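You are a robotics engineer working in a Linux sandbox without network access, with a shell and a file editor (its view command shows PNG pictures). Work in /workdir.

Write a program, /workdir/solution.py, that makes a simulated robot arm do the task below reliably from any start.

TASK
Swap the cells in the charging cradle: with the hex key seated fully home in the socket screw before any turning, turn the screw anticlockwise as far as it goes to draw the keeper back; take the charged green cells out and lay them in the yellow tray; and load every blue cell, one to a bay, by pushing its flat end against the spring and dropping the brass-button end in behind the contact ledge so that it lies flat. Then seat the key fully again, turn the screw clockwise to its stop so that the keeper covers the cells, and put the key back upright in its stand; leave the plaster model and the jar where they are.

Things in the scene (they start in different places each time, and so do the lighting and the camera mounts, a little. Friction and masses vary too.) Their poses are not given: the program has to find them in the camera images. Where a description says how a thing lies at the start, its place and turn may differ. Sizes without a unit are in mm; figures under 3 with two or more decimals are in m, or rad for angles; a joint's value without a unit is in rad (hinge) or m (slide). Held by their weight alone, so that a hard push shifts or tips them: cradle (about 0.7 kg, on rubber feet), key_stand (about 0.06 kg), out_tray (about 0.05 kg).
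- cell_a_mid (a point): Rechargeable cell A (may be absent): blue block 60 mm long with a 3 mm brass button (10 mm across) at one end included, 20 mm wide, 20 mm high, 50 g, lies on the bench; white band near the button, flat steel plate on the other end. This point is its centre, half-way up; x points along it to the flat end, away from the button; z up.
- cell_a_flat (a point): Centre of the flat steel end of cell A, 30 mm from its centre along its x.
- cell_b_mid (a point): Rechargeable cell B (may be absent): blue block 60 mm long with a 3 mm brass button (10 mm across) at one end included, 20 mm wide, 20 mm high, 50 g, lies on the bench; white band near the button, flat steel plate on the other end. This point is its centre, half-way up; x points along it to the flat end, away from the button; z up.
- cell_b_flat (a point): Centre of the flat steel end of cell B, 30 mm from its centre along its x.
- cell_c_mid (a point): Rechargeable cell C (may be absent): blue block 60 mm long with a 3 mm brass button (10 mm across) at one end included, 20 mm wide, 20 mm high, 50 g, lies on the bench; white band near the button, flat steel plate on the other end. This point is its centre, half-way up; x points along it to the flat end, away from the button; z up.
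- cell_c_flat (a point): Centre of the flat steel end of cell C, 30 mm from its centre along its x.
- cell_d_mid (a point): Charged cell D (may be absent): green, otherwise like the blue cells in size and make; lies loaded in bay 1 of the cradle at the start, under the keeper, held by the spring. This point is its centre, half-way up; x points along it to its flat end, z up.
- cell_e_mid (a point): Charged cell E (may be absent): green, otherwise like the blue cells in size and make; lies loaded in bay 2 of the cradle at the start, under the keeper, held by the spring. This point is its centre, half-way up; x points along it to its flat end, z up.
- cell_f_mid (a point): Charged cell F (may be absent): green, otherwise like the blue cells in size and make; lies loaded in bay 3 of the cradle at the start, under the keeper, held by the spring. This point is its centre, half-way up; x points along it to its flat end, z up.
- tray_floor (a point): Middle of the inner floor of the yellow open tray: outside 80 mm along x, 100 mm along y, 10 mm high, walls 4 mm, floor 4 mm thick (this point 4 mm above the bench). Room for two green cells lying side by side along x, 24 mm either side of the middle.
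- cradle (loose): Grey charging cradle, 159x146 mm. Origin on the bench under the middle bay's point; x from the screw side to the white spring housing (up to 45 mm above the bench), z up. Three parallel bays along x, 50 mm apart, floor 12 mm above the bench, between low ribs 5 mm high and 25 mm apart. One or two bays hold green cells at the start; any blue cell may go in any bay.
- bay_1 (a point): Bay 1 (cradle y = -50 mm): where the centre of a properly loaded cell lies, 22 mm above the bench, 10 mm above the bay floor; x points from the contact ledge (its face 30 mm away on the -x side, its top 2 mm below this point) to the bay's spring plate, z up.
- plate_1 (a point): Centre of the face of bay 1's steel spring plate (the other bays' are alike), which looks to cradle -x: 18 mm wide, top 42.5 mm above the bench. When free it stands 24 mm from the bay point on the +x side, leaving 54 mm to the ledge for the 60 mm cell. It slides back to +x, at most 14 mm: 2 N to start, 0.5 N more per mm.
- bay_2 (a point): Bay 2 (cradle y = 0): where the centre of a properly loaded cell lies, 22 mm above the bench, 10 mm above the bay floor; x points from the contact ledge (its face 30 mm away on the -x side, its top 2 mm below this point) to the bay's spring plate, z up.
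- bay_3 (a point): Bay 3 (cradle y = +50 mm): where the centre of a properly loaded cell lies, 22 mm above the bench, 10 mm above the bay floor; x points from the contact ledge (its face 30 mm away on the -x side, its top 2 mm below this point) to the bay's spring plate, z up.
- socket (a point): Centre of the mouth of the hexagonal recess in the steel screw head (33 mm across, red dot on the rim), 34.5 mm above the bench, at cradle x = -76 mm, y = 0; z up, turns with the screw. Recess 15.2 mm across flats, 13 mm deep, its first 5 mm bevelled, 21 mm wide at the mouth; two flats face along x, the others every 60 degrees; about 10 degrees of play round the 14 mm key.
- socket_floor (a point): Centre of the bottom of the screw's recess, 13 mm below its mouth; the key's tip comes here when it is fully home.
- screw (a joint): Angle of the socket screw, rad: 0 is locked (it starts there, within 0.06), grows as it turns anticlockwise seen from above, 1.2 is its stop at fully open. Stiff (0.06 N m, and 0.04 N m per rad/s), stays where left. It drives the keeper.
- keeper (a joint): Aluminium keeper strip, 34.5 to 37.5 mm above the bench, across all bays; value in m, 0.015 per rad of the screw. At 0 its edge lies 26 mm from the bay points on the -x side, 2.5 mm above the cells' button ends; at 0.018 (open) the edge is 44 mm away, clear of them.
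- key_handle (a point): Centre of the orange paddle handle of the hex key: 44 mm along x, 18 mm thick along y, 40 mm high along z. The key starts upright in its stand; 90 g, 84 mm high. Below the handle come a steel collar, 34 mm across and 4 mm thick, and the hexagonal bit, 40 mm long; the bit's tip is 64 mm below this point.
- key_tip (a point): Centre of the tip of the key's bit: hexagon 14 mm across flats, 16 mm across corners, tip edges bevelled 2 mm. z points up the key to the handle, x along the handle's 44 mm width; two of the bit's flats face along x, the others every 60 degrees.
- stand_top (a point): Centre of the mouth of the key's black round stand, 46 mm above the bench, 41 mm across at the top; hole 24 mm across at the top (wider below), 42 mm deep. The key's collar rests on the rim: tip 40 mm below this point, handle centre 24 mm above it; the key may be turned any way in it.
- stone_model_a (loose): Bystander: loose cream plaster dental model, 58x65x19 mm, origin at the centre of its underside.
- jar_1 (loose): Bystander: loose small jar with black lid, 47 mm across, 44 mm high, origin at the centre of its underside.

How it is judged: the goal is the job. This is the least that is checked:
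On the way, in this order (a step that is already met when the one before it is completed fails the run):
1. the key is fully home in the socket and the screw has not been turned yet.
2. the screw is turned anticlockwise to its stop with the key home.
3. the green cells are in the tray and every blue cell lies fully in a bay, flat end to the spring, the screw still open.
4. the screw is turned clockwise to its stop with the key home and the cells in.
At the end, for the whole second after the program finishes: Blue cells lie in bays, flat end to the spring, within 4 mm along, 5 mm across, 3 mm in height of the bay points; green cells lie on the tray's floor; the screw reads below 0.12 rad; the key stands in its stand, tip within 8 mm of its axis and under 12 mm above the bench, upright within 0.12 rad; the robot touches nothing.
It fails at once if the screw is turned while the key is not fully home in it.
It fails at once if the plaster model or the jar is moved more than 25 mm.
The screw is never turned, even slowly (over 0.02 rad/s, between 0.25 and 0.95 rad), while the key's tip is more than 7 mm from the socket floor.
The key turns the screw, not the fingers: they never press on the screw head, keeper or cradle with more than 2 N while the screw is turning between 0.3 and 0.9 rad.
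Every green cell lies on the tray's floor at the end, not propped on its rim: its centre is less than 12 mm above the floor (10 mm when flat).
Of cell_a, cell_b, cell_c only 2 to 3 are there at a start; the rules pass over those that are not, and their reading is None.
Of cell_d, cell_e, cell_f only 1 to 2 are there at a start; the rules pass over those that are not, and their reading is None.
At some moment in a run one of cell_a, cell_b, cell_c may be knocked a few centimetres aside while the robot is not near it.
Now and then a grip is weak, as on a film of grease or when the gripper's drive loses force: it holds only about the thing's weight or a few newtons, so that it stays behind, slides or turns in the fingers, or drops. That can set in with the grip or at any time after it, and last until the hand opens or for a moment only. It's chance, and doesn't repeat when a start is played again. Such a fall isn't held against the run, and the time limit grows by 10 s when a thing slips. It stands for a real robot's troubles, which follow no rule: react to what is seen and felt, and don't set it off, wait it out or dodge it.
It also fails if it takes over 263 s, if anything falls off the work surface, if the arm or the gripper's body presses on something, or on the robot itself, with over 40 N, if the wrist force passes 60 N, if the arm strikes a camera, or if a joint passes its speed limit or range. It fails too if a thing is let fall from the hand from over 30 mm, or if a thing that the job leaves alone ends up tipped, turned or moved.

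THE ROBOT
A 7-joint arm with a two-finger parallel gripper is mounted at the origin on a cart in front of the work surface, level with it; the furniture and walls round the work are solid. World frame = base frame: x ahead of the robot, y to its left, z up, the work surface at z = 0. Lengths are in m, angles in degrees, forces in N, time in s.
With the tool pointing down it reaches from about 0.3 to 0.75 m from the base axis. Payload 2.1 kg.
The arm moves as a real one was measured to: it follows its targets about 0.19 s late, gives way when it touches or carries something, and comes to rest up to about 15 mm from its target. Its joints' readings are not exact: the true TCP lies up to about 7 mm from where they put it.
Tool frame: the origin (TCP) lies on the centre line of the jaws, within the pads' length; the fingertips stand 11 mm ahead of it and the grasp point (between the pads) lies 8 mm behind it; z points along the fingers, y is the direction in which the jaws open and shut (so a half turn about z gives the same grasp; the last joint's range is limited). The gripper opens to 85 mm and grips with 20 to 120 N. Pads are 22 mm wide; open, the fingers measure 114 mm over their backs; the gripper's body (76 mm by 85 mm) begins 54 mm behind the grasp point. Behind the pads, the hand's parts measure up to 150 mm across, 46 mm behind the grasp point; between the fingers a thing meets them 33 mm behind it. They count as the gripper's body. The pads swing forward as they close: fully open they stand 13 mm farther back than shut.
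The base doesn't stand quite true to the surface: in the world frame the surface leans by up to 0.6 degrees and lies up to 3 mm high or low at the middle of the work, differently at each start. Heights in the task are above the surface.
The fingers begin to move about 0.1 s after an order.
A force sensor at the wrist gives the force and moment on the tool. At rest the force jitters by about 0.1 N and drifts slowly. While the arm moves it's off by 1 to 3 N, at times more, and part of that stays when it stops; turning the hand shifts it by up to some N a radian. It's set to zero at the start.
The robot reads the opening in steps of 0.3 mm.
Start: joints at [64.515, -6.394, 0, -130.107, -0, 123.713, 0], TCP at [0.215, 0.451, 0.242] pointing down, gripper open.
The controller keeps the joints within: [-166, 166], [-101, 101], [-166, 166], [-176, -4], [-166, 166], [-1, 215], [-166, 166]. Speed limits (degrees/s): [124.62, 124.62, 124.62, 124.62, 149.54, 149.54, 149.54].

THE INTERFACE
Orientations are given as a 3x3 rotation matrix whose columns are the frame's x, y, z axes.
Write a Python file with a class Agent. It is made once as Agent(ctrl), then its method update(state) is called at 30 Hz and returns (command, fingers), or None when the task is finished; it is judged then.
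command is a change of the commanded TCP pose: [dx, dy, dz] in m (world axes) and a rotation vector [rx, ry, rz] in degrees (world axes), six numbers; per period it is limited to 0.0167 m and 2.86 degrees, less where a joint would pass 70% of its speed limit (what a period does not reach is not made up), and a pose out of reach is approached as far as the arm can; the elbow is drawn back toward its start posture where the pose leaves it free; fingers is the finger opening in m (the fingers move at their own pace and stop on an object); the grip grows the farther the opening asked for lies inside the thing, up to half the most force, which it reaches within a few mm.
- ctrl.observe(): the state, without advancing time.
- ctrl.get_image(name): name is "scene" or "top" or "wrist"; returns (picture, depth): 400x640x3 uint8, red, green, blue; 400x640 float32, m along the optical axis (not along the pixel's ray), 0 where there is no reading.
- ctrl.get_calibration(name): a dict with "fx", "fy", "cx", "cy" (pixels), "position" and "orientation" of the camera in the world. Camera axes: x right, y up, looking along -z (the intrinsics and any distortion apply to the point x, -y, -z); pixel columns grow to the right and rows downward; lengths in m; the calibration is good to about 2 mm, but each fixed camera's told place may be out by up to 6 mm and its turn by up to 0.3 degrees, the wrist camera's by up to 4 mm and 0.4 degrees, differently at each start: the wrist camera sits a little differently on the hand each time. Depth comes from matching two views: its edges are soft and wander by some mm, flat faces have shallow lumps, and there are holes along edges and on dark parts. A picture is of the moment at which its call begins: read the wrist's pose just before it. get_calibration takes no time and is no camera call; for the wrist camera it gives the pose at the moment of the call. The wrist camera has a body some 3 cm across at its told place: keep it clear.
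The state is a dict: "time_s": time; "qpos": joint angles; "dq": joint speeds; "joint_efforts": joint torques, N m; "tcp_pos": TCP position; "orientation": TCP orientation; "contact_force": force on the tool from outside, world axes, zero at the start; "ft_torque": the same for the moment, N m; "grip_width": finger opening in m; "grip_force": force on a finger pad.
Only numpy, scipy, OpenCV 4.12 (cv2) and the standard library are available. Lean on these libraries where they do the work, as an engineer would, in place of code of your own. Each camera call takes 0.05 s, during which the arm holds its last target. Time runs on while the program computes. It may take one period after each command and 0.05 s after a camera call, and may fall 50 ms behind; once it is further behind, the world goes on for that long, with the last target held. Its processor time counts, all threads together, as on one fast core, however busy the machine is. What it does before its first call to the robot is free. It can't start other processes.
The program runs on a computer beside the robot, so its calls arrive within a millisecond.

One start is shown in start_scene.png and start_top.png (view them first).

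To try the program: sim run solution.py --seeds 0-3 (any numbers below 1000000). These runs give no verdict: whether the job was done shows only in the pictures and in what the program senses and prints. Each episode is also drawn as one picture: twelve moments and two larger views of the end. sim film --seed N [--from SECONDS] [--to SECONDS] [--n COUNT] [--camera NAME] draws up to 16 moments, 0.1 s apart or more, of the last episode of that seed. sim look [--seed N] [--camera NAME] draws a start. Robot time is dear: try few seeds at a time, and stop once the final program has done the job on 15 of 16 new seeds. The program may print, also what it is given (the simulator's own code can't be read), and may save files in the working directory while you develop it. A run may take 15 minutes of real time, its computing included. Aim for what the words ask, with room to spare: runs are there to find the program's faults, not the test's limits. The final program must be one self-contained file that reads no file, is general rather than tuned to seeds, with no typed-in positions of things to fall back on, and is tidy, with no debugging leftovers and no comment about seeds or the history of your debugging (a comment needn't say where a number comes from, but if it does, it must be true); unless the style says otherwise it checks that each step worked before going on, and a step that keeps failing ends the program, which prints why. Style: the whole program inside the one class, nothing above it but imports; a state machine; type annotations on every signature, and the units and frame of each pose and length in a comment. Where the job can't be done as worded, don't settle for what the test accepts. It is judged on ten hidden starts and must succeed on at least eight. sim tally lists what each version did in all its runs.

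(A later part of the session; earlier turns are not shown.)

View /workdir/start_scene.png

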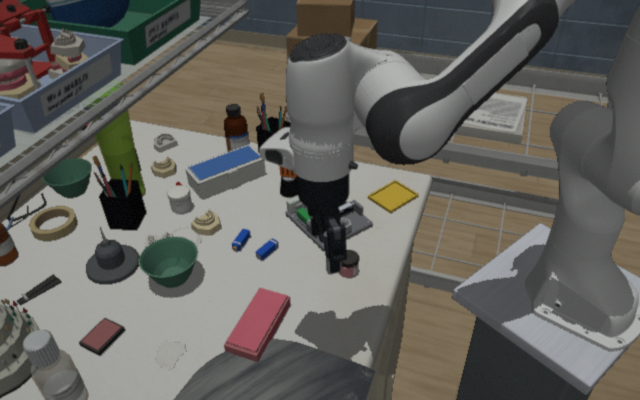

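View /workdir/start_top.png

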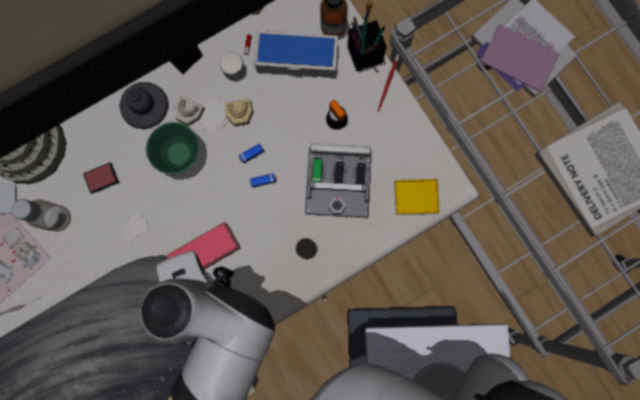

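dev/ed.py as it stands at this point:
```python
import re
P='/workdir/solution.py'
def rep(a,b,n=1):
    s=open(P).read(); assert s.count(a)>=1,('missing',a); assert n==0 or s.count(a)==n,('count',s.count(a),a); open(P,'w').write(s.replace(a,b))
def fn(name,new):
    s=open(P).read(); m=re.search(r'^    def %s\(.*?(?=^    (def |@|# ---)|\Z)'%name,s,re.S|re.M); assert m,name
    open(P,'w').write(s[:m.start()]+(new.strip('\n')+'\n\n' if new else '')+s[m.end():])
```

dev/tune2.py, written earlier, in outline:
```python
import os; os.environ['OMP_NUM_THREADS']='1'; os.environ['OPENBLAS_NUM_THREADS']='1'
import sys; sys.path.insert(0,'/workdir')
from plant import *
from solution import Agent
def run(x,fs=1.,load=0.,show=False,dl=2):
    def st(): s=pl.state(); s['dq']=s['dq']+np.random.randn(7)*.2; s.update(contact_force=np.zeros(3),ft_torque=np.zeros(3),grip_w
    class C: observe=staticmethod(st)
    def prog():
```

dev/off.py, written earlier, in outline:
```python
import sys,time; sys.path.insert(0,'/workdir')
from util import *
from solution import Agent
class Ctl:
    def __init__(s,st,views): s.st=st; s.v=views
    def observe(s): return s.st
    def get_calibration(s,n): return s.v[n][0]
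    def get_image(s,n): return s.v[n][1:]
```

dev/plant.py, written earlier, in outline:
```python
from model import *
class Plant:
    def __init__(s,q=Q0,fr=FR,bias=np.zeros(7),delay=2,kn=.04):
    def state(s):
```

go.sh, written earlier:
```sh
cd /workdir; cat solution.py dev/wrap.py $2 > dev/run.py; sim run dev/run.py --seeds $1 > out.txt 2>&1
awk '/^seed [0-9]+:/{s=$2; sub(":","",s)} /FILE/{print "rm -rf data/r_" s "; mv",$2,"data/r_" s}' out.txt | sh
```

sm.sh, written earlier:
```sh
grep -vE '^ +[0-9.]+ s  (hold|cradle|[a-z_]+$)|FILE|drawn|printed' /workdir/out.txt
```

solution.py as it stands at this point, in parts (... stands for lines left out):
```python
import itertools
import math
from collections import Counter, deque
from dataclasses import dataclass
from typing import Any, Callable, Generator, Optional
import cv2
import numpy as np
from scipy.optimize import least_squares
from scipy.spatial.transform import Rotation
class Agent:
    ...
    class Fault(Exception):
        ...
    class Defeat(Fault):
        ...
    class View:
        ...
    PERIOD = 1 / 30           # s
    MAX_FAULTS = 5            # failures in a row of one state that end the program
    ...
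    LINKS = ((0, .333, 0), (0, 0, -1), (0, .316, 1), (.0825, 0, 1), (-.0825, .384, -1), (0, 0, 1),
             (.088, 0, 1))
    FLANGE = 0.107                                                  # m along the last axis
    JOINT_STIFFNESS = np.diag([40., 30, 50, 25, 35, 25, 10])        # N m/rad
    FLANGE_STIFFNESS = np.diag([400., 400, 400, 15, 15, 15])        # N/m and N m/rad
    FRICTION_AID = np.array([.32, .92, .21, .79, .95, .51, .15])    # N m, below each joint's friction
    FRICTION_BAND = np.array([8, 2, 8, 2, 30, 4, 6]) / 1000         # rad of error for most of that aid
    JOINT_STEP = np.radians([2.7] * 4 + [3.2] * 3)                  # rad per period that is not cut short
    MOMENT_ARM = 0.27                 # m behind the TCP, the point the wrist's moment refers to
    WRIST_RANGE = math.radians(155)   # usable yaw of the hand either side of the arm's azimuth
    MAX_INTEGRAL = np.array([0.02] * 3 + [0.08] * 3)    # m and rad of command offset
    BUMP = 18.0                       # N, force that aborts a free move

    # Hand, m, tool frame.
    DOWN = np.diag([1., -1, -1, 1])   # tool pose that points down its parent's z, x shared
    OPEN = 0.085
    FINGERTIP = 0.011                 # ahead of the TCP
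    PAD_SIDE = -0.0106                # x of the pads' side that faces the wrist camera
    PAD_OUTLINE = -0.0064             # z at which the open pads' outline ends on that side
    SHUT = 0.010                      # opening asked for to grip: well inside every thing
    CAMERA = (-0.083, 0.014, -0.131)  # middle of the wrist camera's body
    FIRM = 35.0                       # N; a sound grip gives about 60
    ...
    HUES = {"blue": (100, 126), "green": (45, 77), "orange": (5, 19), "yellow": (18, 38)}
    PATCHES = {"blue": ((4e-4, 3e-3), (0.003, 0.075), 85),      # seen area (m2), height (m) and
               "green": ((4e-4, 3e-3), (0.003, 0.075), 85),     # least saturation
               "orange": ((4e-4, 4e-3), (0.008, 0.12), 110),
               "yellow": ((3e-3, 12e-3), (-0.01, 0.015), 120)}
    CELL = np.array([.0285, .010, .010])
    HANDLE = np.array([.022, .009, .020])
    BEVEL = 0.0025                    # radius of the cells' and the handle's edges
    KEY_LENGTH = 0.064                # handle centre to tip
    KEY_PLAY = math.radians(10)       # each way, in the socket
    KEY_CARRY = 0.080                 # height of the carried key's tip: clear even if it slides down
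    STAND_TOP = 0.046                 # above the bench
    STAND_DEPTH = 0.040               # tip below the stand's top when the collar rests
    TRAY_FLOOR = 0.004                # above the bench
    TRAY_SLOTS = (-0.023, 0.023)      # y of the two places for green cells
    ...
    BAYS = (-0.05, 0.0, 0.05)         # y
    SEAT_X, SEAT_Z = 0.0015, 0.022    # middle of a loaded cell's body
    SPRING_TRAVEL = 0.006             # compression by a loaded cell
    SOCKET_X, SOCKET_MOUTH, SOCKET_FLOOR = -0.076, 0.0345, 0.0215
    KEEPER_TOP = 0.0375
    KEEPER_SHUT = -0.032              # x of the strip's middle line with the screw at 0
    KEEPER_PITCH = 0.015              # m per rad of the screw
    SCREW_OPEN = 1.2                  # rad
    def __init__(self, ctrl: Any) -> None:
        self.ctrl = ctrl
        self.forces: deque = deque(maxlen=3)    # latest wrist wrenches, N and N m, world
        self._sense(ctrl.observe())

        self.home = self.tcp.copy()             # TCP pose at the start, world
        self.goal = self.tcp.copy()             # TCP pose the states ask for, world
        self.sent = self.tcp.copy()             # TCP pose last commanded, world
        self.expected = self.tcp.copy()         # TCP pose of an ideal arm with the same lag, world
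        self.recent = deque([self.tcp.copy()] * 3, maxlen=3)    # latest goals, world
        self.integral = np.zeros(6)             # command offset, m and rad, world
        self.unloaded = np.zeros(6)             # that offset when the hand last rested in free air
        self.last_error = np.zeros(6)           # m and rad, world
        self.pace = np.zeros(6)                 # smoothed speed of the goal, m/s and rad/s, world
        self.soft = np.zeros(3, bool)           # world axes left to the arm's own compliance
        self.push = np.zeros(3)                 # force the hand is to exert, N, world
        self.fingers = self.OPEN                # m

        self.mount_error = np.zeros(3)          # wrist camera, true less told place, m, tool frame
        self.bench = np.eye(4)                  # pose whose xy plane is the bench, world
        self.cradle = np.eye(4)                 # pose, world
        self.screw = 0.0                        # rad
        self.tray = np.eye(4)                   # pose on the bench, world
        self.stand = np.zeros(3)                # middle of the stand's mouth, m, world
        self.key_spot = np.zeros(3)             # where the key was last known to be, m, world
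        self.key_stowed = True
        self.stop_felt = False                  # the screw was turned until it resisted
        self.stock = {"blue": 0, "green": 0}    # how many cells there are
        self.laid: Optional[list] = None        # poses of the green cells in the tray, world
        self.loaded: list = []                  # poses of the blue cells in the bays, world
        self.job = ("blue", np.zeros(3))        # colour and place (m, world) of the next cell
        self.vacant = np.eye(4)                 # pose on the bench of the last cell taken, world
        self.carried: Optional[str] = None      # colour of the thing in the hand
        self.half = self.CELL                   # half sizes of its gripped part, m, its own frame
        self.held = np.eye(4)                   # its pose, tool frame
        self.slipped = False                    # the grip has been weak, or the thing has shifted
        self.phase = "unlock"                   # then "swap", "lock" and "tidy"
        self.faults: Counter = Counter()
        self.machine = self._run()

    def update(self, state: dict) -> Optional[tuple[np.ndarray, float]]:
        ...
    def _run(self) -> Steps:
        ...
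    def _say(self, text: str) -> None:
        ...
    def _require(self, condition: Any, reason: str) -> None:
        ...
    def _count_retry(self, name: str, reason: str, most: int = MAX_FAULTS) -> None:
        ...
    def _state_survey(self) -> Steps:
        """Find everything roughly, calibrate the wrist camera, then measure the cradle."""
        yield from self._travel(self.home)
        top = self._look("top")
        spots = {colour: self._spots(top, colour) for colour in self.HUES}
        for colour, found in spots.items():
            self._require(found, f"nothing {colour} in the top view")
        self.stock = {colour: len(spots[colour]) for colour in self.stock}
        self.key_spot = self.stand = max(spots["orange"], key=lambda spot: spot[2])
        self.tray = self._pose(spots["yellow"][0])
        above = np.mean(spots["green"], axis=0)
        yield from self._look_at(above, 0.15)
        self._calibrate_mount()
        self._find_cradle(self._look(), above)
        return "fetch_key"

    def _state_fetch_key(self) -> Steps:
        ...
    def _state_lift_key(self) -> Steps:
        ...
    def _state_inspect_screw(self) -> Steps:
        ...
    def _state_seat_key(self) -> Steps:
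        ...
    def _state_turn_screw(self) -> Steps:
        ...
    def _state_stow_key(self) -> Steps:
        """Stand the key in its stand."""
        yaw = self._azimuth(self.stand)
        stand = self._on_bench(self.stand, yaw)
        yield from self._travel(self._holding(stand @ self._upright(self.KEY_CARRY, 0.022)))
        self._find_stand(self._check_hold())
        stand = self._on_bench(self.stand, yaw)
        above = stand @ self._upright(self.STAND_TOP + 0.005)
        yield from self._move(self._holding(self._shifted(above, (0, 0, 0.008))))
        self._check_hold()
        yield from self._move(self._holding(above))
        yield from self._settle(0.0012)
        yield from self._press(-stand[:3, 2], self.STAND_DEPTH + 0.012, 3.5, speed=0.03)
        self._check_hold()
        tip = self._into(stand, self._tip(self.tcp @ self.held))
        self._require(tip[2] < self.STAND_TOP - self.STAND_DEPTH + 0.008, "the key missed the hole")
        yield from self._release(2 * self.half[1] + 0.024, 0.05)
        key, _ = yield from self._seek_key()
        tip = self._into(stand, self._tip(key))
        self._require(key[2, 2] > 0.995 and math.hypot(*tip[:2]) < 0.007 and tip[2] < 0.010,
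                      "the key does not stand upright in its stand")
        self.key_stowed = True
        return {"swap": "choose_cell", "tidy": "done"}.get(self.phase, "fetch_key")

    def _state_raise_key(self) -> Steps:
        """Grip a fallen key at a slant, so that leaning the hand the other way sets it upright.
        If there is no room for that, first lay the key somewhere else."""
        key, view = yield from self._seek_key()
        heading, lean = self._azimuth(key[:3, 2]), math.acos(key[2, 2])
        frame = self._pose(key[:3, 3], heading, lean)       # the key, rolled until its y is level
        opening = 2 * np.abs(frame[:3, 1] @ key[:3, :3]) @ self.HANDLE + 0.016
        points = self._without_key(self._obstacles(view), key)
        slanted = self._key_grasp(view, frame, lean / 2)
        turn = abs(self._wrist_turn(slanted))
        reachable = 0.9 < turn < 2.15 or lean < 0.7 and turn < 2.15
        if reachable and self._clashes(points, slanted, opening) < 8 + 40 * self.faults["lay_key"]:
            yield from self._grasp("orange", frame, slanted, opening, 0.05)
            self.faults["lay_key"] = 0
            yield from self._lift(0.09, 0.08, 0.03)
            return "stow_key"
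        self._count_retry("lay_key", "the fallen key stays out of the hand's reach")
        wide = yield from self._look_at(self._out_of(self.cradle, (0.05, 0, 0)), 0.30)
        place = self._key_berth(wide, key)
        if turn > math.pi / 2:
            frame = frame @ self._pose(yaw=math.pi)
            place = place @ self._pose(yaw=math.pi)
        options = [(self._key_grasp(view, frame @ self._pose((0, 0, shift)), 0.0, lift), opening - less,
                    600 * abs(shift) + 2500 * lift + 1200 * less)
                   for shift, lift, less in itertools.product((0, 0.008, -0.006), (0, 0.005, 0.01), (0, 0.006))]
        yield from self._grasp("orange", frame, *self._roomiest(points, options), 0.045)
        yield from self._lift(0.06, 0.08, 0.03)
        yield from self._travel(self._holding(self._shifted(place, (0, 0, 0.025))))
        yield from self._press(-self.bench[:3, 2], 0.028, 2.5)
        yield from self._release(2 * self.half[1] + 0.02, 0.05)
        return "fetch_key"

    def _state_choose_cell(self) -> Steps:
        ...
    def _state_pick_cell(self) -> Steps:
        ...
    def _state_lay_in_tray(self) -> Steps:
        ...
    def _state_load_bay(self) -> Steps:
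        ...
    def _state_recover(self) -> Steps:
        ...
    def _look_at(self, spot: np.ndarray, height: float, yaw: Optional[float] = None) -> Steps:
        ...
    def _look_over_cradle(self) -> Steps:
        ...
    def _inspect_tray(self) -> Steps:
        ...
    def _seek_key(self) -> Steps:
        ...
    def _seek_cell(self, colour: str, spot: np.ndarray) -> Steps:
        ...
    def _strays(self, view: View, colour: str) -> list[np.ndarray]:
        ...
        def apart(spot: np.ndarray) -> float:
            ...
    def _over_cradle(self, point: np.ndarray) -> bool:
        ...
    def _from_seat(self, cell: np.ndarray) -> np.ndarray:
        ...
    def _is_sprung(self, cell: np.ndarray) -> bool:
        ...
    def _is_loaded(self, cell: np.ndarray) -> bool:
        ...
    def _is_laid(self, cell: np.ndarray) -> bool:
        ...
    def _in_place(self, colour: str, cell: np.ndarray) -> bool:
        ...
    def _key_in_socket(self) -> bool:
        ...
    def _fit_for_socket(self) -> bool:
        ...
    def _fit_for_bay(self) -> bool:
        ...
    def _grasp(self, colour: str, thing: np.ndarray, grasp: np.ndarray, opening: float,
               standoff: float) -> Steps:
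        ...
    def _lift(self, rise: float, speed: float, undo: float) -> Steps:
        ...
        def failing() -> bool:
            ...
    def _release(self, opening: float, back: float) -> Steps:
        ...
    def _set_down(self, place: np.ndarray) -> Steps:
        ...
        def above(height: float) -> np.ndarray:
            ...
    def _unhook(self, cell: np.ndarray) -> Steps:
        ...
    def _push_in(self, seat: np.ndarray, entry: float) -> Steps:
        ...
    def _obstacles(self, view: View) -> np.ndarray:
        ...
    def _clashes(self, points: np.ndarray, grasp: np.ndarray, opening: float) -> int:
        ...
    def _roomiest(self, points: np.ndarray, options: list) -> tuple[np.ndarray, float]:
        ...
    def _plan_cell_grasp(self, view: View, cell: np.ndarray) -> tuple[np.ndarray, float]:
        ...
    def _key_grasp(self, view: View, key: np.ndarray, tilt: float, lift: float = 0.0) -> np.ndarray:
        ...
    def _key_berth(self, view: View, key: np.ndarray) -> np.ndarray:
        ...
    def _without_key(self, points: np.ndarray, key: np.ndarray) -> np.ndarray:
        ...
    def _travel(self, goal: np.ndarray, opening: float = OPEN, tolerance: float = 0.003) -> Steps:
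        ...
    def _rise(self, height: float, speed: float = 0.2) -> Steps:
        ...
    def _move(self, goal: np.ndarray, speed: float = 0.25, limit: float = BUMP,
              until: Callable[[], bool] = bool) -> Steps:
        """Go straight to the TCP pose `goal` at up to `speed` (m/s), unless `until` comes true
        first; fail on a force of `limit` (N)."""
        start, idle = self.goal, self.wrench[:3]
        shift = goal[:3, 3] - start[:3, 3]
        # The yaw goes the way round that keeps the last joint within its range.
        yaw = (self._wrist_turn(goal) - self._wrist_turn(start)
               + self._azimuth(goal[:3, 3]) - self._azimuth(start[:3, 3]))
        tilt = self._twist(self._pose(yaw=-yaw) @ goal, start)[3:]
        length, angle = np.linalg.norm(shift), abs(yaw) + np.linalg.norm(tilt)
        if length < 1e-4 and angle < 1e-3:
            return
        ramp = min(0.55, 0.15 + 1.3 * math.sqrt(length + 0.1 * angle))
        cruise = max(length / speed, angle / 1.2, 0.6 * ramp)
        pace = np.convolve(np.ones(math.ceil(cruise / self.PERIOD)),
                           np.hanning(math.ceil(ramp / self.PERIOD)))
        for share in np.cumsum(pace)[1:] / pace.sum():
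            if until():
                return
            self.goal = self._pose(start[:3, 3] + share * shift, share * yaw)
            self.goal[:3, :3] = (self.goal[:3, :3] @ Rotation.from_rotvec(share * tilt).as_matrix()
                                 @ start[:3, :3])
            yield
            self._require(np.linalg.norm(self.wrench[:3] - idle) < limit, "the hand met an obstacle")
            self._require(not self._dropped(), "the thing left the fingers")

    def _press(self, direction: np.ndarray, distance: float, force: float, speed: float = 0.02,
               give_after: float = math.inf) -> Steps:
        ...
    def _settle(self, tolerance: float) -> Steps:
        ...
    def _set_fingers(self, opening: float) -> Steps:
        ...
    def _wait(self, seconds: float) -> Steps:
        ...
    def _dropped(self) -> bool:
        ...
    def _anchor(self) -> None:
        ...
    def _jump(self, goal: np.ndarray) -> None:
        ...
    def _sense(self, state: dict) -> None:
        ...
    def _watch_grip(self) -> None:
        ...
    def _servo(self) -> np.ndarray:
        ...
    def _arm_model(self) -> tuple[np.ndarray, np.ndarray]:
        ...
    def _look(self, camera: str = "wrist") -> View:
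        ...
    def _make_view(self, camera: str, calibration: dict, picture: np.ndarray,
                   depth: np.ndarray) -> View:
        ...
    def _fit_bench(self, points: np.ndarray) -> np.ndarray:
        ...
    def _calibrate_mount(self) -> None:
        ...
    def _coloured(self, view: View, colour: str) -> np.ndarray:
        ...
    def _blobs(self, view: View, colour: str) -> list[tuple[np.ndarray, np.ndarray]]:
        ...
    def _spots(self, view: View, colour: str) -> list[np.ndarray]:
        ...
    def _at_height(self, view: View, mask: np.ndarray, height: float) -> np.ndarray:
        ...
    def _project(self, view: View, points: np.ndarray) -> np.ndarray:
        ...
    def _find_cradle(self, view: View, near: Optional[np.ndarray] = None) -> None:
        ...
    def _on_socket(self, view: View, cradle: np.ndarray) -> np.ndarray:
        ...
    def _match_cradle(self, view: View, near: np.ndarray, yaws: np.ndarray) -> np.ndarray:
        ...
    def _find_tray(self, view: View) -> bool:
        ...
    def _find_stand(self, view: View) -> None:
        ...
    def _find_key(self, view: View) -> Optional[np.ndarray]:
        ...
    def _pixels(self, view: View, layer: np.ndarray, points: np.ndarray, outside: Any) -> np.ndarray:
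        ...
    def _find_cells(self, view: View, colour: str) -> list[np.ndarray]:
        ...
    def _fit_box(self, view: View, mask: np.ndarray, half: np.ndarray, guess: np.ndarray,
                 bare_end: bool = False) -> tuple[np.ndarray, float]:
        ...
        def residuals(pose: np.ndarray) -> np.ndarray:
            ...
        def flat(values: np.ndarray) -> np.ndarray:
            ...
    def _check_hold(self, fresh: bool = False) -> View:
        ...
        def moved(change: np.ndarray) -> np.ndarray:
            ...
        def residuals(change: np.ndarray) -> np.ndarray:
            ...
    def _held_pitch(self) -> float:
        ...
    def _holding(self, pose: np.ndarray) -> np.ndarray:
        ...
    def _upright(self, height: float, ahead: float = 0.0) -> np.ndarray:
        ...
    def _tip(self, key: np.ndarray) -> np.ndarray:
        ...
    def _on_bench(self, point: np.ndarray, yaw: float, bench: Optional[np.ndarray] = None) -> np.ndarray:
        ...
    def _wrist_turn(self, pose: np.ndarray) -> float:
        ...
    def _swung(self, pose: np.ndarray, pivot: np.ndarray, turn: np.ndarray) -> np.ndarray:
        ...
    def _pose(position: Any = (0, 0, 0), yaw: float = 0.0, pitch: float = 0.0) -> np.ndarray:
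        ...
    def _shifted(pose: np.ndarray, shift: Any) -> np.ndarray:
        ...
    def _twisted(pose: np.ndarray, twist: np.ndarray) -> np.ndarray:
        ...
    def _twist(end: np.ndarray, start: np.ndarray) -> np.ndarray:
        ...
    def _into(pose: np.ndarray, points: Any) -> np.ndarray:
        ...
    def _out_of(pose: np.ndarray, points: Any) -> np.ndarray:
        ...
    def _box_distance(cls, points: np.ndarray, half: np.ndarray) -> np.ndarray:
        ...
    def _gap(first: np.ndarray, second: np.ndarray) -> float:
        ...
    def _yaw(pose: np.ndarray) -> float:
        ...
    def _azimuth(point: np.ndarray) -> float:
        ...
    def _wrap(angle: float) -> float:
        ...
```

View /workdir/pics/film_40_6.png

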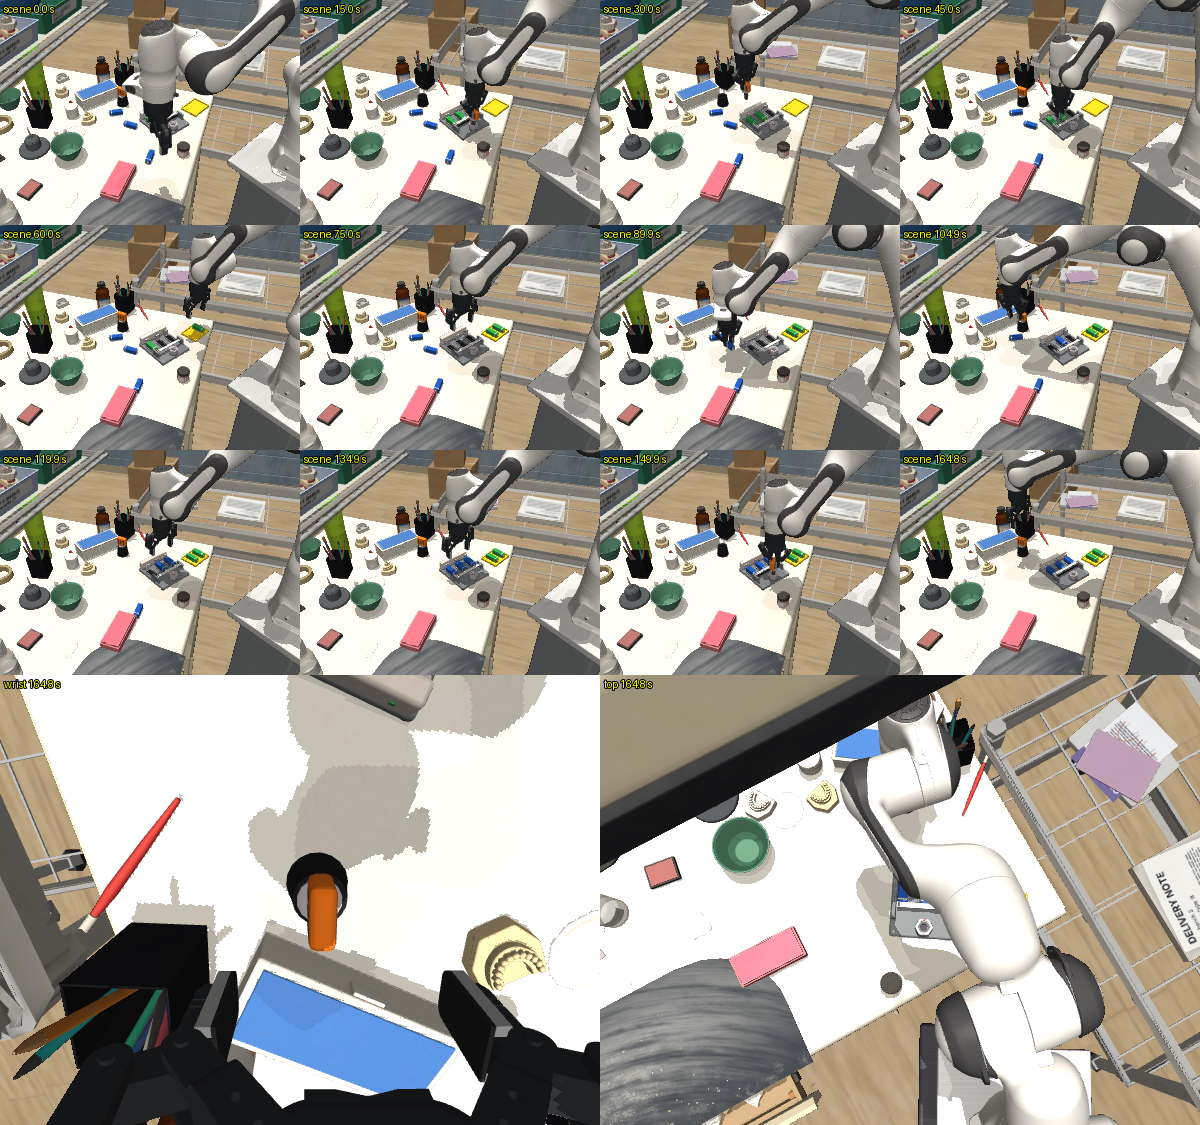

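```bash
cd /workdir/dev && cp ../solution.py s_v9.py && cat > e14.py <<'E'
from ed import *
fn('_travel','''
    def _travel(self, goal: np.ndarray, opening: float = OPEN, tolerance: float = 0.003) -> Steps:
        """Go to the TCP pose `goal` over the things on the bench; an empty hand takes `opening`."""
        start, end = self.goal[:3, 3], goal[:3, 3]
        turn = np.linalg.norm(self._twist(goal, self.goal)[3:])
        if self._gap(start, end) > 0.03 or turn > 0.3:
            nearest = min(self._gap(point, self.stand) for point in np.linspace(start, end, 20))
            height = 0.118 if nearest < 0.12 else 0.075     # m, TCP above the bench
            if self.carried == "orange":
                height = self.KEY_CARRY + np.linalg.norm(self._tip(self.held))
            yield from self._rise(height)
            if not self.carried:
                self.fingers = opening
            above = self._shifted(goal, (0, 0, max(0.0, height - self._into(self.bench, end)[2])))
            # Only an upright hand travels: a steeply slanted one could run the wrist out of range.
            for pose in (self.goal, above):
                if -pose[2, 2] < 0.87:
                    yield from self._move(self._pose(pose[:3, 3], self._yaw(pose)) @ self.DOWN)
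            yield from self._move(above)
        if not self.carried:
            self.fingers = opening
        yield from self._move(goal, 0.15)
        yield from self._settle(tolerance)
''')
E
python3 e14.py; cat > a13.py <<'E'
import tune2
from off import *
from plant import *
R=[]
for s in range(20):
    d=pickle.load(open(f'/workdir/data/p0_{s}.pkl','rb')); a=Agent(Ctl(d['st'],d)); v=a._look('top'); k=max(a._spots(v,'orange'),key=lambda p:p[2]); R.append((np.hypot(*k[:2]),a._azimuth(k)))
print(np.round(R,2).T)
def trial(r,turn,tilt,az=.4,z=.02):
    pl=Plant(); pl.W[2]=-1.2; Q=[]
    def st(): s=pl.state(); s.update(contact_force=np.zeros(3),ft_torque=np.zeros(3),grip_width=.085,grip_force=60,time_s=0); return s
    class C: observe=staticmethod(st)
    a=Agent(C); E=[]
    def prog():
        p=np.array([r*np.cos(az),r*np.sin(az),0])
        for g in(a._pose(p+[0,0,.16],az),a._pose(p+[0,0,z+.04],az+turn,tilt),a._pose(p+[0,0,z],az+turn,tilt),a._pose(p+[0,0,.15],az+turn,tilt),a._pose((.5,.2,.14),.3)):
            try: yield from a._travel(g@a.DOWN)
            except a.Fault as e: print('   ',e)
            E.append(np.linalg.norm(a._twist(a.goal,a.tcp)[:3])*1e3)
    a.machine=prog(); V=[]
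    while (c:=a.update(st())) is not None: pl.step(c[0]); Q.append(np.degrees(pl.q)); V.append(np.degrees(abs(pl.v)))
    print(r,turn,tilt,'min',np.min(Q,0).round(),'max',np.max(Q,0).round(),'v',np.max(V).round(),np.round(E,1))
if __name__=='__main__':
  for r in(.6,.7):
    for turn in(0,.6,-.6,1.0,-1.0,1.4): trial(r,turn,-.85,z=.07)
  for r in(.36,.45,.55,.62,.68):
    for turn in(-2.3,-1.95,-1.55,-1.15,-.6,0,1.15,1.95,2.3): trial(r,turn,.85)
E
timeout 3000 python3 a13.py
```

```text
[[0.72 0.71 0.65 0.68 0.67 0.64 0.71 0.67 0.66 0.69 0.56 0.7  0.7  0.71 0.62 0.66 0.68 0.65 0.71 0.68]
 [0.36 0.37 0.29 0.22 0.4  0.29 0.34 0.25 0.32 0.26 0.15 0.31 0.39 0.24 0.12 0.25 0.24 0.19 0.3  0.37]]
0.6 0 -0.85 min [  10.   -6.  -12. -150.   -5.  124.   -3.] max [  65.   31.   12. -114.    4.  225.    5.] v 102.0 [1.  1.6 1.1 1.  0.5]
0.6 0.6 -0.85 min [  -3.   -6.  -12. -134.   -1.  124. -144.] max [  65.   21.   25. -114.  111.  166.    4.] v 175.0 [1.  1.  1.2 1.6 0.2]
0.6 -0.6 -0.85 min [  13.   -6.  -29. -134. -111.  124.   -3.] max [  65.   21.    9. -114.    4.  166.  144.] v 173.0 [1.  0.9 0.9 2.1 0.2]
0.6 1.0 -0.85 min [  -6.   -6.  -12. -132.   -1.  124. -137.] max [  65.   25.   17. -114.   79.  148.    3.] v 122.0 [1.  0.7 1.4 2.3 1.2]
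0.6 -1.0 -0.85 min [  15.   -6.  -21. -132.  -79.  124.   -3.] max [  65.   25.    7. -114.    4.  148.  138.] v 121.0 [1.  0.7 0.7 2.7 1.4]
0.6 1.4 -0.85 min [  -7.   -6.  -12. -132.   -2.  115. -137.] max [  65.   33.   14. -111.   56.  138.    3.] v 88.0 [1.  0.6 1.8 2.8 0.4]
0.7 0 -0.85 min [  22.   -6.  -10. -131.   -0.  121.   -5.] max [ 65.  38.   1. -88.   6. 214.   4.] v 105.0 [0.8 1.6 1.8 1.1 1.3]
0.7 0.6 -0.85 min [ -33.   -6.  -17. -130.   -1.  120. -134.] max [ 65.  46.  58. -88.  98. 181.   3.] v 138.0 [0.8 2.6 1.2 0.5 0.3]
0.7 -0.6 -0.85 min [   9.   -6.  -61. -130.  -87.  121.   -5.] max [ 81.  53.  14. -88.   6. 185. 131.] v 127.0 [0.8 1.1 2.1 0.8 0.6]
0.7 1.0 -0.85 min [ -14.   -6.  -15. -130.   -3.  121. -126.] max [ 65.  37.  29. -88.  72. 146.   4.] v 95.0 [0.8 1.  0.4 2.9 0.6]
0.7 -1.0 -0.85 min [   8.   -6.  -33. -130.  -72.  121.   -5.] max [ 65.  37.  14. -88.   6. 147. 126.] v 93.0 [0.8 0.5 0.2 3.  0.5]
0.7 1.4 -0.85 min [  -8.   -6.  -14. -130.   -5.  111. -126.] max [ 65.  47.  21. -87.  51. 137.   4.] v 70.0 [0.8 0.4 0.8 2.9 0.2]
0.36 -2.3 0.85 min [  -6.  -30.  -25. -172.   -7.  124.   -0.] max [  65.   10.   32. -128.  103.  166.  129.] v 136.0 [0.6 0.5 1.1 1.8 1. ]
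0.36 -1.95 0.85 min [  -3.  -26.  -20. -165.   -7.  122.   -0.] max [  65.   14.   29. -128.   77.  158.  109.] v 113.0 [0.6 0.9 2.9 1.6 0.8]
0.36 -1.55 0.85 min [  -1.  -24.  -12. -163.   -7.  111.   -0.] max [  65.   19.   22. -129.   55.  155.   86.] v 90.0 [0.6 1.1 0.9 2.7 1. ]
0.36 -1.15 0.85 min [   4.  -24.  -12. -163.   -7.  101.   -0.] max [  65.   25.   15. -128.   37.  155.   64.] v 79.0 [0.6 3.3 3.3 2.7 1.6]
0.36 -0.6 0.85 min [  12.  -24.  -12. -164.   -7.   91.   -0.] max [  65.   31.    7. -122.   18.  155.   33.] v 76.0 [0.6 2.1 3.1 2.8 1.6]
0.36 0 0.85 min [  23.  -24.  -12. -164.   -7.   87.   -1.] max [  65.   33.    0. -117.    1.  155.    6.] v 81.0 [0.6 1.8 3.2 2.8 2.1]
0.36 1.15 0.85 min [  27.  -24.  -15. -163.  -37.  101.  -64.] max [  65.   25.    4. -128.    1.  155.    6.] v 75.0 [0.6 2.8 2.4 2.7 1.5]
0.36 1.95 0.85 min [  20.  -26.  -29. -165.  -77.  122. -109.] max [  65.   14.   18. -128.    1.  158.    6.] v 114.0 [0.6 1.  0.4 2.1 0.9]
0.36 2.3 0.85 min [   7.  -30.  -32. -172. -103.  124. -129.] max [  65.   10.   24. -128.    1.  167.    6.] v 137.0 [0.6 1.7 1.2 2.  0.9]
0.45 -2.3 0.85 min [   5.  -12.  -13. -157.   -3.  124.   -0.] max [  65.   17.   18. -128.  103.  162.  131.] v 154.0 [0.5 2.4 1.  1.5 0.6]
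0.45 -1.95 0.85 min [   4.  -12.  -13. -149.   -3.  124.   -0.] max [  65.   21.   16. -128.   77.  154.  111.] v 116.0 [0.5 3.3 1.6 2.5 0.6]
0.45 -1.55 0.85 min [   2.  -12.  -13. -147.   -3.  110.   -0.] max [  65.   27.   12. -129.   54.  151.   88.] v 85.0 [0.5 2.5 2.5 2.7 1.6]
0.45 -1.15 0.85 min [   5.  -12.  -13. -147.   -3.   98.   -0.] max [  65.   33.    7. -117.   36.  151.   65.] v 75.0 [0.5 3.3 3.2 2.8 0.6]
0.45 -0.6 0.85 min [  13.  -12.  -13. -147.   -3.   84.   -0.] max [  65.   41.    3. -102.   18.  151.   34.] v 81.0 [0.5 2.5 3.1 2.7 1.6]
0.45 0 0.85 min [  23.  -12.  -13. -147.   -3.   78.   -1.] max [ 65.  45.   0. -95.   1. 151.   4.] v 88.0 [0.5 2.4 3.2 2.5 2. ]
0.45 1.15 0.85 min [  26.  -12.  -13. -147.  -36.   98.  -66.] max [  65.   33.    0. -117.    1.  151.    4.] v 73.0 [0.5 2.  2.7 2.8 1.3]
0.45 1.95 0.85 min [  25.  -12.  -16. -150.  -78.  124. -112.] max [  65.   21.    2. -128.    1.  155.    4.] v 120.0 [0.5 3.4 0.8 2.7 0.5]
0.45 2.3 0.85 min [  25.  -12.  -18. -157. -104.  124. -132.] max [  65.   17.    4. -128.    1.  163.    4.] v 165.0 [0.5 2.7 0.8 1.6 0.7]
0.55 -2.3 0.85 min [   2.   -7.  -13. -140.   -1.  124.   -1.] max [  65.   25.   11. -125.   99.  159.  132.] v 153.0 [1.1 0.8 0.9 2.2 0.2]
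0.55 -1.95 0.85 min [  -0.   -7.  -13. -135.   -1.  124.   -1.] max [  65.   30.    7. -125.   73.  149.  112.] v 118.0 [1.1 0.3 2.  2.7 0.2]
0.55 -1.55 0.85 min [   1.   -7.  -13. -135.   -1.  108.   -1.] max [  65.   37.    5. -112.   51.  144.   89.] v 84.0 [1.1 1.3 2.5 2.7 0.4]
0.55 -1.15 0.85 min [   4.   -7.  -13. -135.   -1.   92.   -1.] max [ 65.  46.   3. -95.  35. 144.  66.] v 67.0 [1.1 1.8 2.8 2.6 0.5]
0.55 -0.6 0.85 min [  12.   -7.  -13. -135.   -1.   73.   -1.] max [ 65.  58.   2. -70.  19. 144.  34.] v 90.0 [1.1 2.2 2.8 2.9 0.9]
0.55 0 0.85 min [  23.   -7.  -13. -135.   -1.   62.   -1.] max [ 65.  66.   0. -55.   2. 144.   5.] v 103.0 [1.1 2.6 0.6 2.4 0.5]
0.55 1.15 0.85 min [  20.   -7.  -13. -135.  -34.   92.  -66.] max [ 65.  46.   3. -95.   2. 144.   4.] v 65.0 [1.1 1.9 3.1 2.6 0.4]
0.55 1.95 0.85 min [  17.   -7.  -13. -135.  -73.  124. -112.] max [  65.   30.    6. -125.    2.  149.    4.] v 120.0 [1.1 0.8 1.8 2.7 0.4]
0.55 2.3 0.85 min [  16.   -7.  -13. -140.  -99.  124. -132.] max [  65.   25.    7. -125.    2.  159.    4.] v 155.0 [1.1 0.7 0.7 2.1 0.3]
0.62 -2.3 0.85 min [  -2.   -6.  -13. -132.   -0.  124.   -3.] max [  65.   32.   17. -110.   94.  157.  129.] v 136.0 [0.8 0.5 0.9 2.3 0.5]
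0.62 -1.95 0.85 min [  -1.   -6.  -12. -132.   -0.  124.   -3.] max [  65.   37.   10. -110.   69.  144.  109.] v 100.0 [0.8 0.7 1.8 2.7 0.5]
0.62 -1.55 0.85 min [   1.   -6.  -12. -132.   -0.  105.   -3.] max [ 65.  46.   7. -96.  49. 138.  87.] v 69.0 [0.8 1.1 2.2 2.8 0.7]
0.62 -1.15 0.85 min [   4.   -6.  -12. -132.   -0.   86.   -3.] max [ 65.  57.   5. -73.  35. 138.  64.] v 66.0 [0.8 1.3 3.2 2.8 1.6]
    the arm does not reach its goal
    the arm does not reach its goal
    the arm does not reach its goal
    the arm does not reach its goal
0.62 -0.6 0.85 min [  -549.  -4227.  -2882.  -2689.   -950.   -178. -11363.] max [12769.  1464.  6079.  7608. 16063.  3792.    41.] v 27323.0 [   0.8  692.4 1068.3  413.    75.2]
    the arm does not reach its goal
    the arm does not reach its goal
    the arm does not reach its goal
    the arm does not reach its goal
0.62 0 0.85 min [-15233.  -2416.  -3066. -29298.  -8921.  -1586. -20909.] max [  416. 14884.  7847.   -29. 20078.  8829.   501.] v 83543.0 [  0.8 591.2 805.5 814.2 222.8]
0.62 1.15 0.85 min [  17.   -6.  -12. -132.  -35.   86.  -64.] max [ 65.  57.   6. -73.   4. 138.   4.] v 64.0 [0.8 2.6 2.8 2.8 1. ]
0.62 1.95 0.85 min [  15.   -6.  -12. -132.  -69.  124. -109.] max [  65.   37.    9. -110.    4.  144.    4.] v 101.0 [0.8 0.6 1.3 2.8 0.5]
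0.62 2.3 0.85 min [  13.   -6.  -19. -132.  -94.  124. -129.] max [  65.   32.   10. -110.    4.  157.    4.] v 136.0 [0.8 0.4 0.9 2.3 0.4]
0.68 -2.3 0.85 min [  -5.   -6.  -15. -130.   -0.  123.   -5.] max [ 65.  39.  21. -94.  88. 155. 127.] v 126.0 [0.7 0.7 1.  2.6 1.4]
0.68 -1.95 0.85 min [  -1.   -6.  -13. -130.   -0.  122.   -5.] max [ 65.  44.  12. -94.  65. 139. 107.] v 85.0 [0.7 1.1 1.  2.8 2. ]
0.68 -1.55 0.85 min [   1.   -6.  -11. -130.   -0.  102.   -5.] max [ 65.  55.   8. -79.  46. 137.  85.] v 66.0 [0.7 1.4 2.8 2.9 1.5]
0.68 -1.15 0.85 min [   5.   -6.  -11. -130.   -0.   76.   -5.] max [ 65.  76.   7. -39.  36. 137.  63.] v 74.0 [0.7 2.3 3.  2.9 2.1]
    the arm does not reach its goal
    the arm does not reach its goal
    the arm does not reach its goal
    the arm does not reach its goal
0.68 -0.6 0.85 min [-37563. -14701.  -4648. -36064. -11194.  -7830. -13965.] max [ 1192.  8414. 23247.   587. 23838.  3789.  8218.] v 97516.0 [   0.7 1102.3  686.9  979.6  911.9]
    the arm does not reach its goal
    the arm does not reach its goal
    the arm does not reach its goal
    the arm does not reach its goal
0.68 0 0.85 min [ -4846.   -451.  -9402.  -4366. -18939.  -6177.  -2714.] max [22193. 13277.  2860.  5547.  7653.  4095. 10272.] v 68171.0 [   0.7 1689.  1040.2  772.9  840.4]
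0.68 1.15 0.85 min [  12.   -6.  -11. -130.  -36.   76.  -63.] max [ 65.  76.  11. -39.   6. 137.   4.] v 78.0 [0.7 3.  2.9 3.4 2.5]
0.68 1.95 0.85 min [  12.   -6.  -14. -130.  -65.  123. -107.] max [ 65.  44.  12. -94.   6. 139.   4.] v 85.0 [0.7 0.4 0.7 2.8 2. ]
0.68 2.3 0.85 min [  10.   -6.  -23. -130.  -88.  123. -127.] max [ 65.  39.  15. -94.   6. 155.   4.] v 125.0 [0.7 0.6 0.9 2.4 1.1]
```

```bash
cd /workdir/dev && cat > e15.py <<'E'
from ed import *
rep('''        yaw = self._azimuth(self.stand)
        stand = self._on_bench(self.stand, yaw)
        yield from self._travel(self._holding(stand @ self._upright(self.KEY_CARRY, 0.022)))
''','''        def clashes(heading: float) -> int:
            hand = self._holding(self._on_bench(self.stand, heading) @ self._upright(0.0))
            return self._clashes(self.clutter, hand, self.OPEN)

        yaw = self._azimuth(self.stand)
        if abs(self._held_pitch()) > 0.2:       # so far out, the hand can only slant sideways
            yaw = min(yaw + 1.3, yaw - 1.3, key=clashes)
        stand = self._on_bench(self.stand, yaw)
        yield from self._travel(self._holding(stand @ self._upright(self.KEY_CARRY, 0.022)))
''')
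rep('''        self.tray = self._pose(spots["yellow"][0])
''','''        self.tray = self._pose(spots["yellow"][0])
        self.clutter = self._obstacles(top)
''')
rep('''        self.key_spot = np.zeros(3) ''','''        self.clutter = np.zeros((0, 3))         # what stood on the bench at the start, m, world
        self.key_spot = np.zeros(3) ''')
rep('''        reachable = 0.9 < turn < 2.15 or lean < 0.7 and turn < 2.15
''','''        wrist = self._out_of(slanted, (0, 0, -self.WRIST_BEHIND))
        reachable = turn < 2.2 and math.hypot(*wrist[:2]) < 0.77
''')
rep('''    WRIST_RANGE = ''','''    WRIST_BEHIND = 0.376              # m behind the TCP, the wrist's last bend
    WRIST_RANGE = ''')
rep('''length, angle = np.linalg.norm(shift), abs(yaw) + np.linalg.norm(tilt)''','''length, angle = np.linalg.norm(shift), abs(yaw) + 2 * np.linalg.norm(tilt)''')
E
python3 e15.py; cat > a14.py <<'E'
from a13 import *
for r in(.56,.72):
    for turn in(1.3,-1.3):
        for t in (-.9,.5,.9): trial(r,turn,t,z=.07)
for r in(.36,.45,.55): trial(r,2.2,.9)
trial(.72,0,.2,z=.07); trial(.72,0,.2,z=.17)
E
timeout 3000 python3 a14.py; cd ..; sh dev/go.sh 1-4 dev/inj.py; sh dev/sm.sh
```

```text
[[0.72 0.71 0.65 0.68 0.67 0.64 0.71 0.67 0.66 0.69 0.56 0.7  0.7  0.71 0.62 0.66 0.68 0.65 0.71 0.68]
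 [0.36 0.37 0.29 0.22 0.4  0.29 0.34 0.25 0.32 0.26 0.15 0.31 0.39 0.24 0.12 0.25 0.24 0.19 0.3  0.37]]
0.56 1.3 -0.9 min [  -2.   -7.  -13. -135.   -1.  118. -142.] max [  65.   27.    8. -122.   64.  142.    4.] v 65.0 [1.1 3.3 2.1 2.8 0.2]
0.56 1.3 0.5 min [  25.   -7.  -13. -135.  -31.  113.  -48.] max [  65.   27.    1. -109.    2.  137.    4.] v 35.0 [1.1 1.6 3.1 2.9 1.8]
0.56 1.3 0.9 min [  20.   -7.  -13. -135.  -41.   95.  -74.] max [ 65.  40.   3. -99.   2. 139.   4.] v 65.0 [1.1 4.5 2.9 2.9 0.2]
0.56 -1.3 -0.9 min [  19.   -7.  -13. -135.  -64.  118.   -2.] max [  65.   27.    3. -122.    2.  142.  142.] v 67.0 [1.1 3.5 2.1 2.9 0.2]
0.56 -1.3 0.5 min [  15.   -7.  -13. -135.   -1.  114.   -2.] max [  65.   27.    2. -109.   32.  137.   48.] v 34.0 [1.1 2.  1.7 2.7 2. ]
0.56 -1.3 0.9 min [   3.   -7.  -13. -135.   -1.   95.   -2.] max [ 65.  40.   3. -99.  41. 139.  74.] v 66.0 [1.1 4.4 3.1 2.6 0.7]
0.72 1.3 -0.9 min [  -6.   -6.  -14. -130.   -4.  114. -125.] max [ 65.  48.  19. -81.  57. 137.   4.] v 70.0 [1.7 0.6 0.8 2.8 0.2]
0.72 1.3 0.5 min [  24.   -6.  -10. -130.  -26.   95.  -59.] max [ 65.  55.   0. -54.   6. 137.   4.] v 43.0 [1.7 3.3 2.1 1.6 2.5]
    the arm does not reach its goal
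    the arm does not reach its goal
    the arm does not reach its goal
    the arm does not reach its goal
0.72 1.3 0.9 min [   19. -3087. -4541. -6294. -2303.    73.  -559.] max [6799. 1985.  909. 4112. 9962. 3957. 4259.] v 45265.0 [   1.7  850.7  682.9 1253.7   98.7]
0.72 -1.3 -0.9 min [   9.   -6.  -22. -130.  -57.  114.   -6.] max [ 65.  48.  13. -81.   9. 137. 125.] v 73.0 [1.7 0.6 0.8 3.  0.4]
0.72 -1.3 0.5 min [  15.   -6.  -10. -130.   -0.   95.   -6.] max [ 65.  55.   1. -54.  28. 137.  58.] v 43.0 [1.7 1.4 2.3 2.8 2.5]
    the arm does not reach its goal
    the arm does not reach its goal
    the arm does not reach its goal
    the arm does not reach its goal
0.72 -1.3 0.9 min [-57951. -10680.  -6907. -16067.  -5614.  -3207.  -2039.] max [   65.  1025. 27977.   235. 38867.  7423. 18126.] v 189966.0 [   1.7  823.9 1067.8  743.6   15.4]
0.36 2.2 0.9 min [  12.  -28.  -28. -169.  -95.  124. -123.] max [  65.   12.   21. -128.    1.  163.    6.] v 97.0 [0.6 0.9 1.1 2.  0.9]
0.45 2.2 0.9 min [  25.  -12.  -15. -154.  -96.  124. -127.] max [  65.   19.    3. -128.    1.  160.    4.] v 99.0 [0.5 0.5 1.  1.7 0.6]
0.55 2.2 0.9 min [  16.   -7.  -13. -138.  -92.  124. -126.] max [  65.   27.    7. -125.    2.  156.    4.] v 77.0 [1.1 1.2 0.9 2.4 0.4]
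0.72 0 0.2 min [  24.   -6.  -10. -130.   -0.   97.   -6.] max [ 65.  55.   0. -57.   6. 137.   5.] v 70.0 [1.7 0.9 1.6 1.4 2. ]
0.72 0 0.2 min [  24.   -6.  -10. -130.   -0.   88.   -6.] max [ 65.  51.   0. -49.   6. 137.   5.] v 72.0 [1.7 1.6 3.1 3.4 1.4]
seed 1: ran (230.83 s, 1.95 s of it while the program computed)
  peaks (forces smoothed over 0.04 s; joint_speed as a share of its limit): {'wrist_N': 9.87, 'joint_speed': 0.48}
      10.3 s  INJECT DROP at [144.87 -85.65 136.95]
      10.7 s  inspect_screw failed: the thing left the fingers
      18.4 s  raise_key failed: the hand met an obstacle
      27.7 s  raise_key failed: the hand met an obstacle
      37.0 s  raise_key failed: the hand met an obstacle
      46.4 s  raise_key failed: the hand met an obstacle
      83.3 s  stand moved [-4.19 -2.14] area 1305
     102.2 s  tip [0.21 0.6  0.48] mm
     106.2 s  turned 86.9 of 78.1 degrees, ending at 0.073 + 0.046 N m give [-5.93 -3.79 -0.05]
     111.8 s  stand moved [-1.    0.76] area 1224
     129.1 s  INJECT DROP at [ -31.8  -139.87   70.61]
     129.4 s  lay_in_tray failed: the thing left the fingers
     152.7 s  INJECT DROP at [-6.75 -0.39 65.5 ]
     153.0 s  load_bay failed: the thing left the fingers
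     163.4 s  cell at [1.47 0.21 1.03] mm after 2.07
     171.6 s  WEAK True 15.4 w 19.6
     172.3 s  WEAK False 6.8 w 19.9
     173.5 s  pick_cell failed: the grip is weak
     182.3 s  WEAK True 6.6 w 19.9
     182.9 s  WEAK False 2.2 w 19.9
     184.1 s  pick_cell failed: the grip is weak
     199.1 s  cell at [1.48 0.33 1.05] mm after 2.07
     213.4 s  tip [0.31 0.51 0.48] mm
     217.6 s  turned 87.8 of 77.9 degrees, ending at 0.041 + 0.048 N m give [-6.03 -0.85 -0.05]
     223.1 s  stand moved [-0.99 -0.17] area 1194
     229.5 s  finished: cells swapped, keeper shut, key in its stand
seed 2: ran (219.15 s, 1.03 s of it while the program computed)
  peaks (forces smoothed over 0.04 s; joint_speed as a share of its limit): {'wrist_N': 21.24, 'joint_speed': 0.57}
       9.5 s  WEAK True 17.8 w 17.7
       9.8 s  the held thing has moved in the fingers
      10.2 s  WEAK False 2.0 w 18.1
      11.3 s  lift_key failed: the grip is weak
      18.6 s  WEAK True 34.6 w 17.7
      19.3 s  WEAK False 23.6 w 17.7
      20.5 s  lift_key failed: the grip is weak
      27.8 s  WEAK True 31.8 w 17.7
      28.4 s  WEAK False 5.4 w 18.1
      29.6 s  lift_key failed: the grip is weak
      39.0 s  INJECT DROP at [107.24  26.17 138.49]
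      39.4 s  inspect_screw failed: the thing left the fingers
      77.0 s  stand moved [-4.95 -2.86] area 1302
      95.6 s  tip [-0.43  0.05  0.77] mm
      99.7 s  turned 85.4 of 74.9 degrees, ending at 0.065 + 0.048 N m give [-5.46 -3.68 -0.12]
     105.2 s  stand moved [-0.13  1.13] area 1233
     120.4 s  INJECT DROP at [  1.45 -32.33  70.06]
     120.7 s  lay_in_tray failed: the thing left the fingers
     152.4 s  INJECT DROP at [-27.59  65.55  75.  ]
     152.8 s  load_bay failed: the thing left the fingers
     167.2 s  cell at [10.24  0.28  3.  ] mm after 3.97
     169.4 s  load_bay failed: the cell does not lie flat in its bay
     183.0 s  cell at [12.06  0.25  2.77] mm after 3.97
     185.3 s  load_bay failed: the cell does not lie flat in its bay
     199.4 s  cell at [11.4   0.14  2.5 ] mm after 3.97
     201.6 s  load_bay failed: the cell does not lie flat in its bay
     215.5 s  cell at [10.97  0.03  2.54] mm after 3.97
     217.8 s  load_bay failed: the cell does not lie flat in its bay
     217.8 s  giving up, because load_bay keeps failing: the cell does not lie flat in its bay
seed 3: ran (210.77 s, 0.76 s of it while the program computed)
  peaks (forces smoothed over 0.04 s; joint_speed as a share of its limit): {'wrist_N': 9.56, 'joint_speed': 0.51}
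      11.7 s  INJECT DROP at [-31.53   1.4  143.87]
      12.0 s  the held thing has moved in the fingers
      12.1 s  stow_key failed: the thing left the fingers
      25.6 s  WEAK True 31.2 w 17.4
      26.2 s  WEAK False 18.0 w 17.7
      27.4 s  raise_key failed: the grip is weak
      44.9 s  stand moved [-2.33 -0.85] area 1266
      64.9 s  tip [0.24 0.36 0.37] mm
      69.0 s  turned 87.0 of 76.2 degrees, ending at 0.067 + 0.050 N m give [2.64 1.64 0.07]
      74.6 s  stand moved [-1.85  1.83] area 1211
      91.0 s  INJECT DROP at [ -0.38 -51.23 114.72]
      91.3 s  lay_in_tray failed: the thing left the fingers
     110.8 s  WEAK True 33.8 w 19.0
     111.2 s  WEAK False 61.7 w 18.4
     112.6 s  the held thing has moved in the fingers
     114.1 s  pick_cell failed: the grip is weak
     145.8 s  WEAK True 21.9 w 19.3
     145.8 s  INJECT DROP at [-96.86 152.34  76.62]
     146.0 s  WEAK False 0.0 w 23.3
     146.2 s  load_bay failed: the thing left the fingers
     166.3 s  cell at [ 1.76 -0.07  1.1 ] mm after 2.07
     180.3 s  cell at [ 1.56 -0.24  0.76] mm after 2.10
     194.1 s  tip [0.36 0.71 0.35] mm
     198.2 s  turned 88.0 of 78.0 degrees, ending at 0.070 + 0.049 N m give [-5.42  1.91 -0.15]
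     203.7 s  stand moved [-0.69  0.39] area 1194
     209.3 s  finished: cells swapped, keeper shut, key in its stand
seed 4: ran (202.27 s, 1.2 s of it while the program computed)
  peaks (forces smoothed over 0.04 s; joint_speed as a share of its limit): {'wrist_N': 10.82, 'joint_speed': 0.57}
      14.6 s  tip [0.08 0.55 0.86] mm
      18.6 s  turned 85.0 of 76.1 degrees, ending at 0.065 + 0.049 N m give [-5.35 -3.97 -0.04]
      22.9 s  INJECT DROP at [-27.16   7.52 142.43]
      23.3 s  stow_key failed: the thing left the fingers
      83.0 s  stand moved [-3.28 -2.91] area 1286
     103.1 s  INJECT DROP at [-2.54 49.68 71.82]
     103.5 s  lay_in_tray failed: the thing left the fingers
     123.8 s  INJECT DROP at [-21.61  15.49  75.17]
     124.1 s  load_bay failed: the thing left the fingers
     134.8 s  cell at [1.2  0.6  1.06] mm after 2.10
     155.1 s  cell at [ 1.59 -0.02  0.89] mm after 2.07
     171.4 s  cell at [1.32 0.08 0.9 ] mm after 2.10
     185.7 s  tip [-0.7   0.58  0.83] mm
     189.7 s  turned 86.1 of 77.7 degrees, ending at 0.039 + 0.046 N m give [-6.32  2.28 -0.08]
     195.2 s  stand moved [-2.16  0.36] area 1217
     200.9 s  finished: cells swapped, keeper shut, key in its stand
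4 run
```

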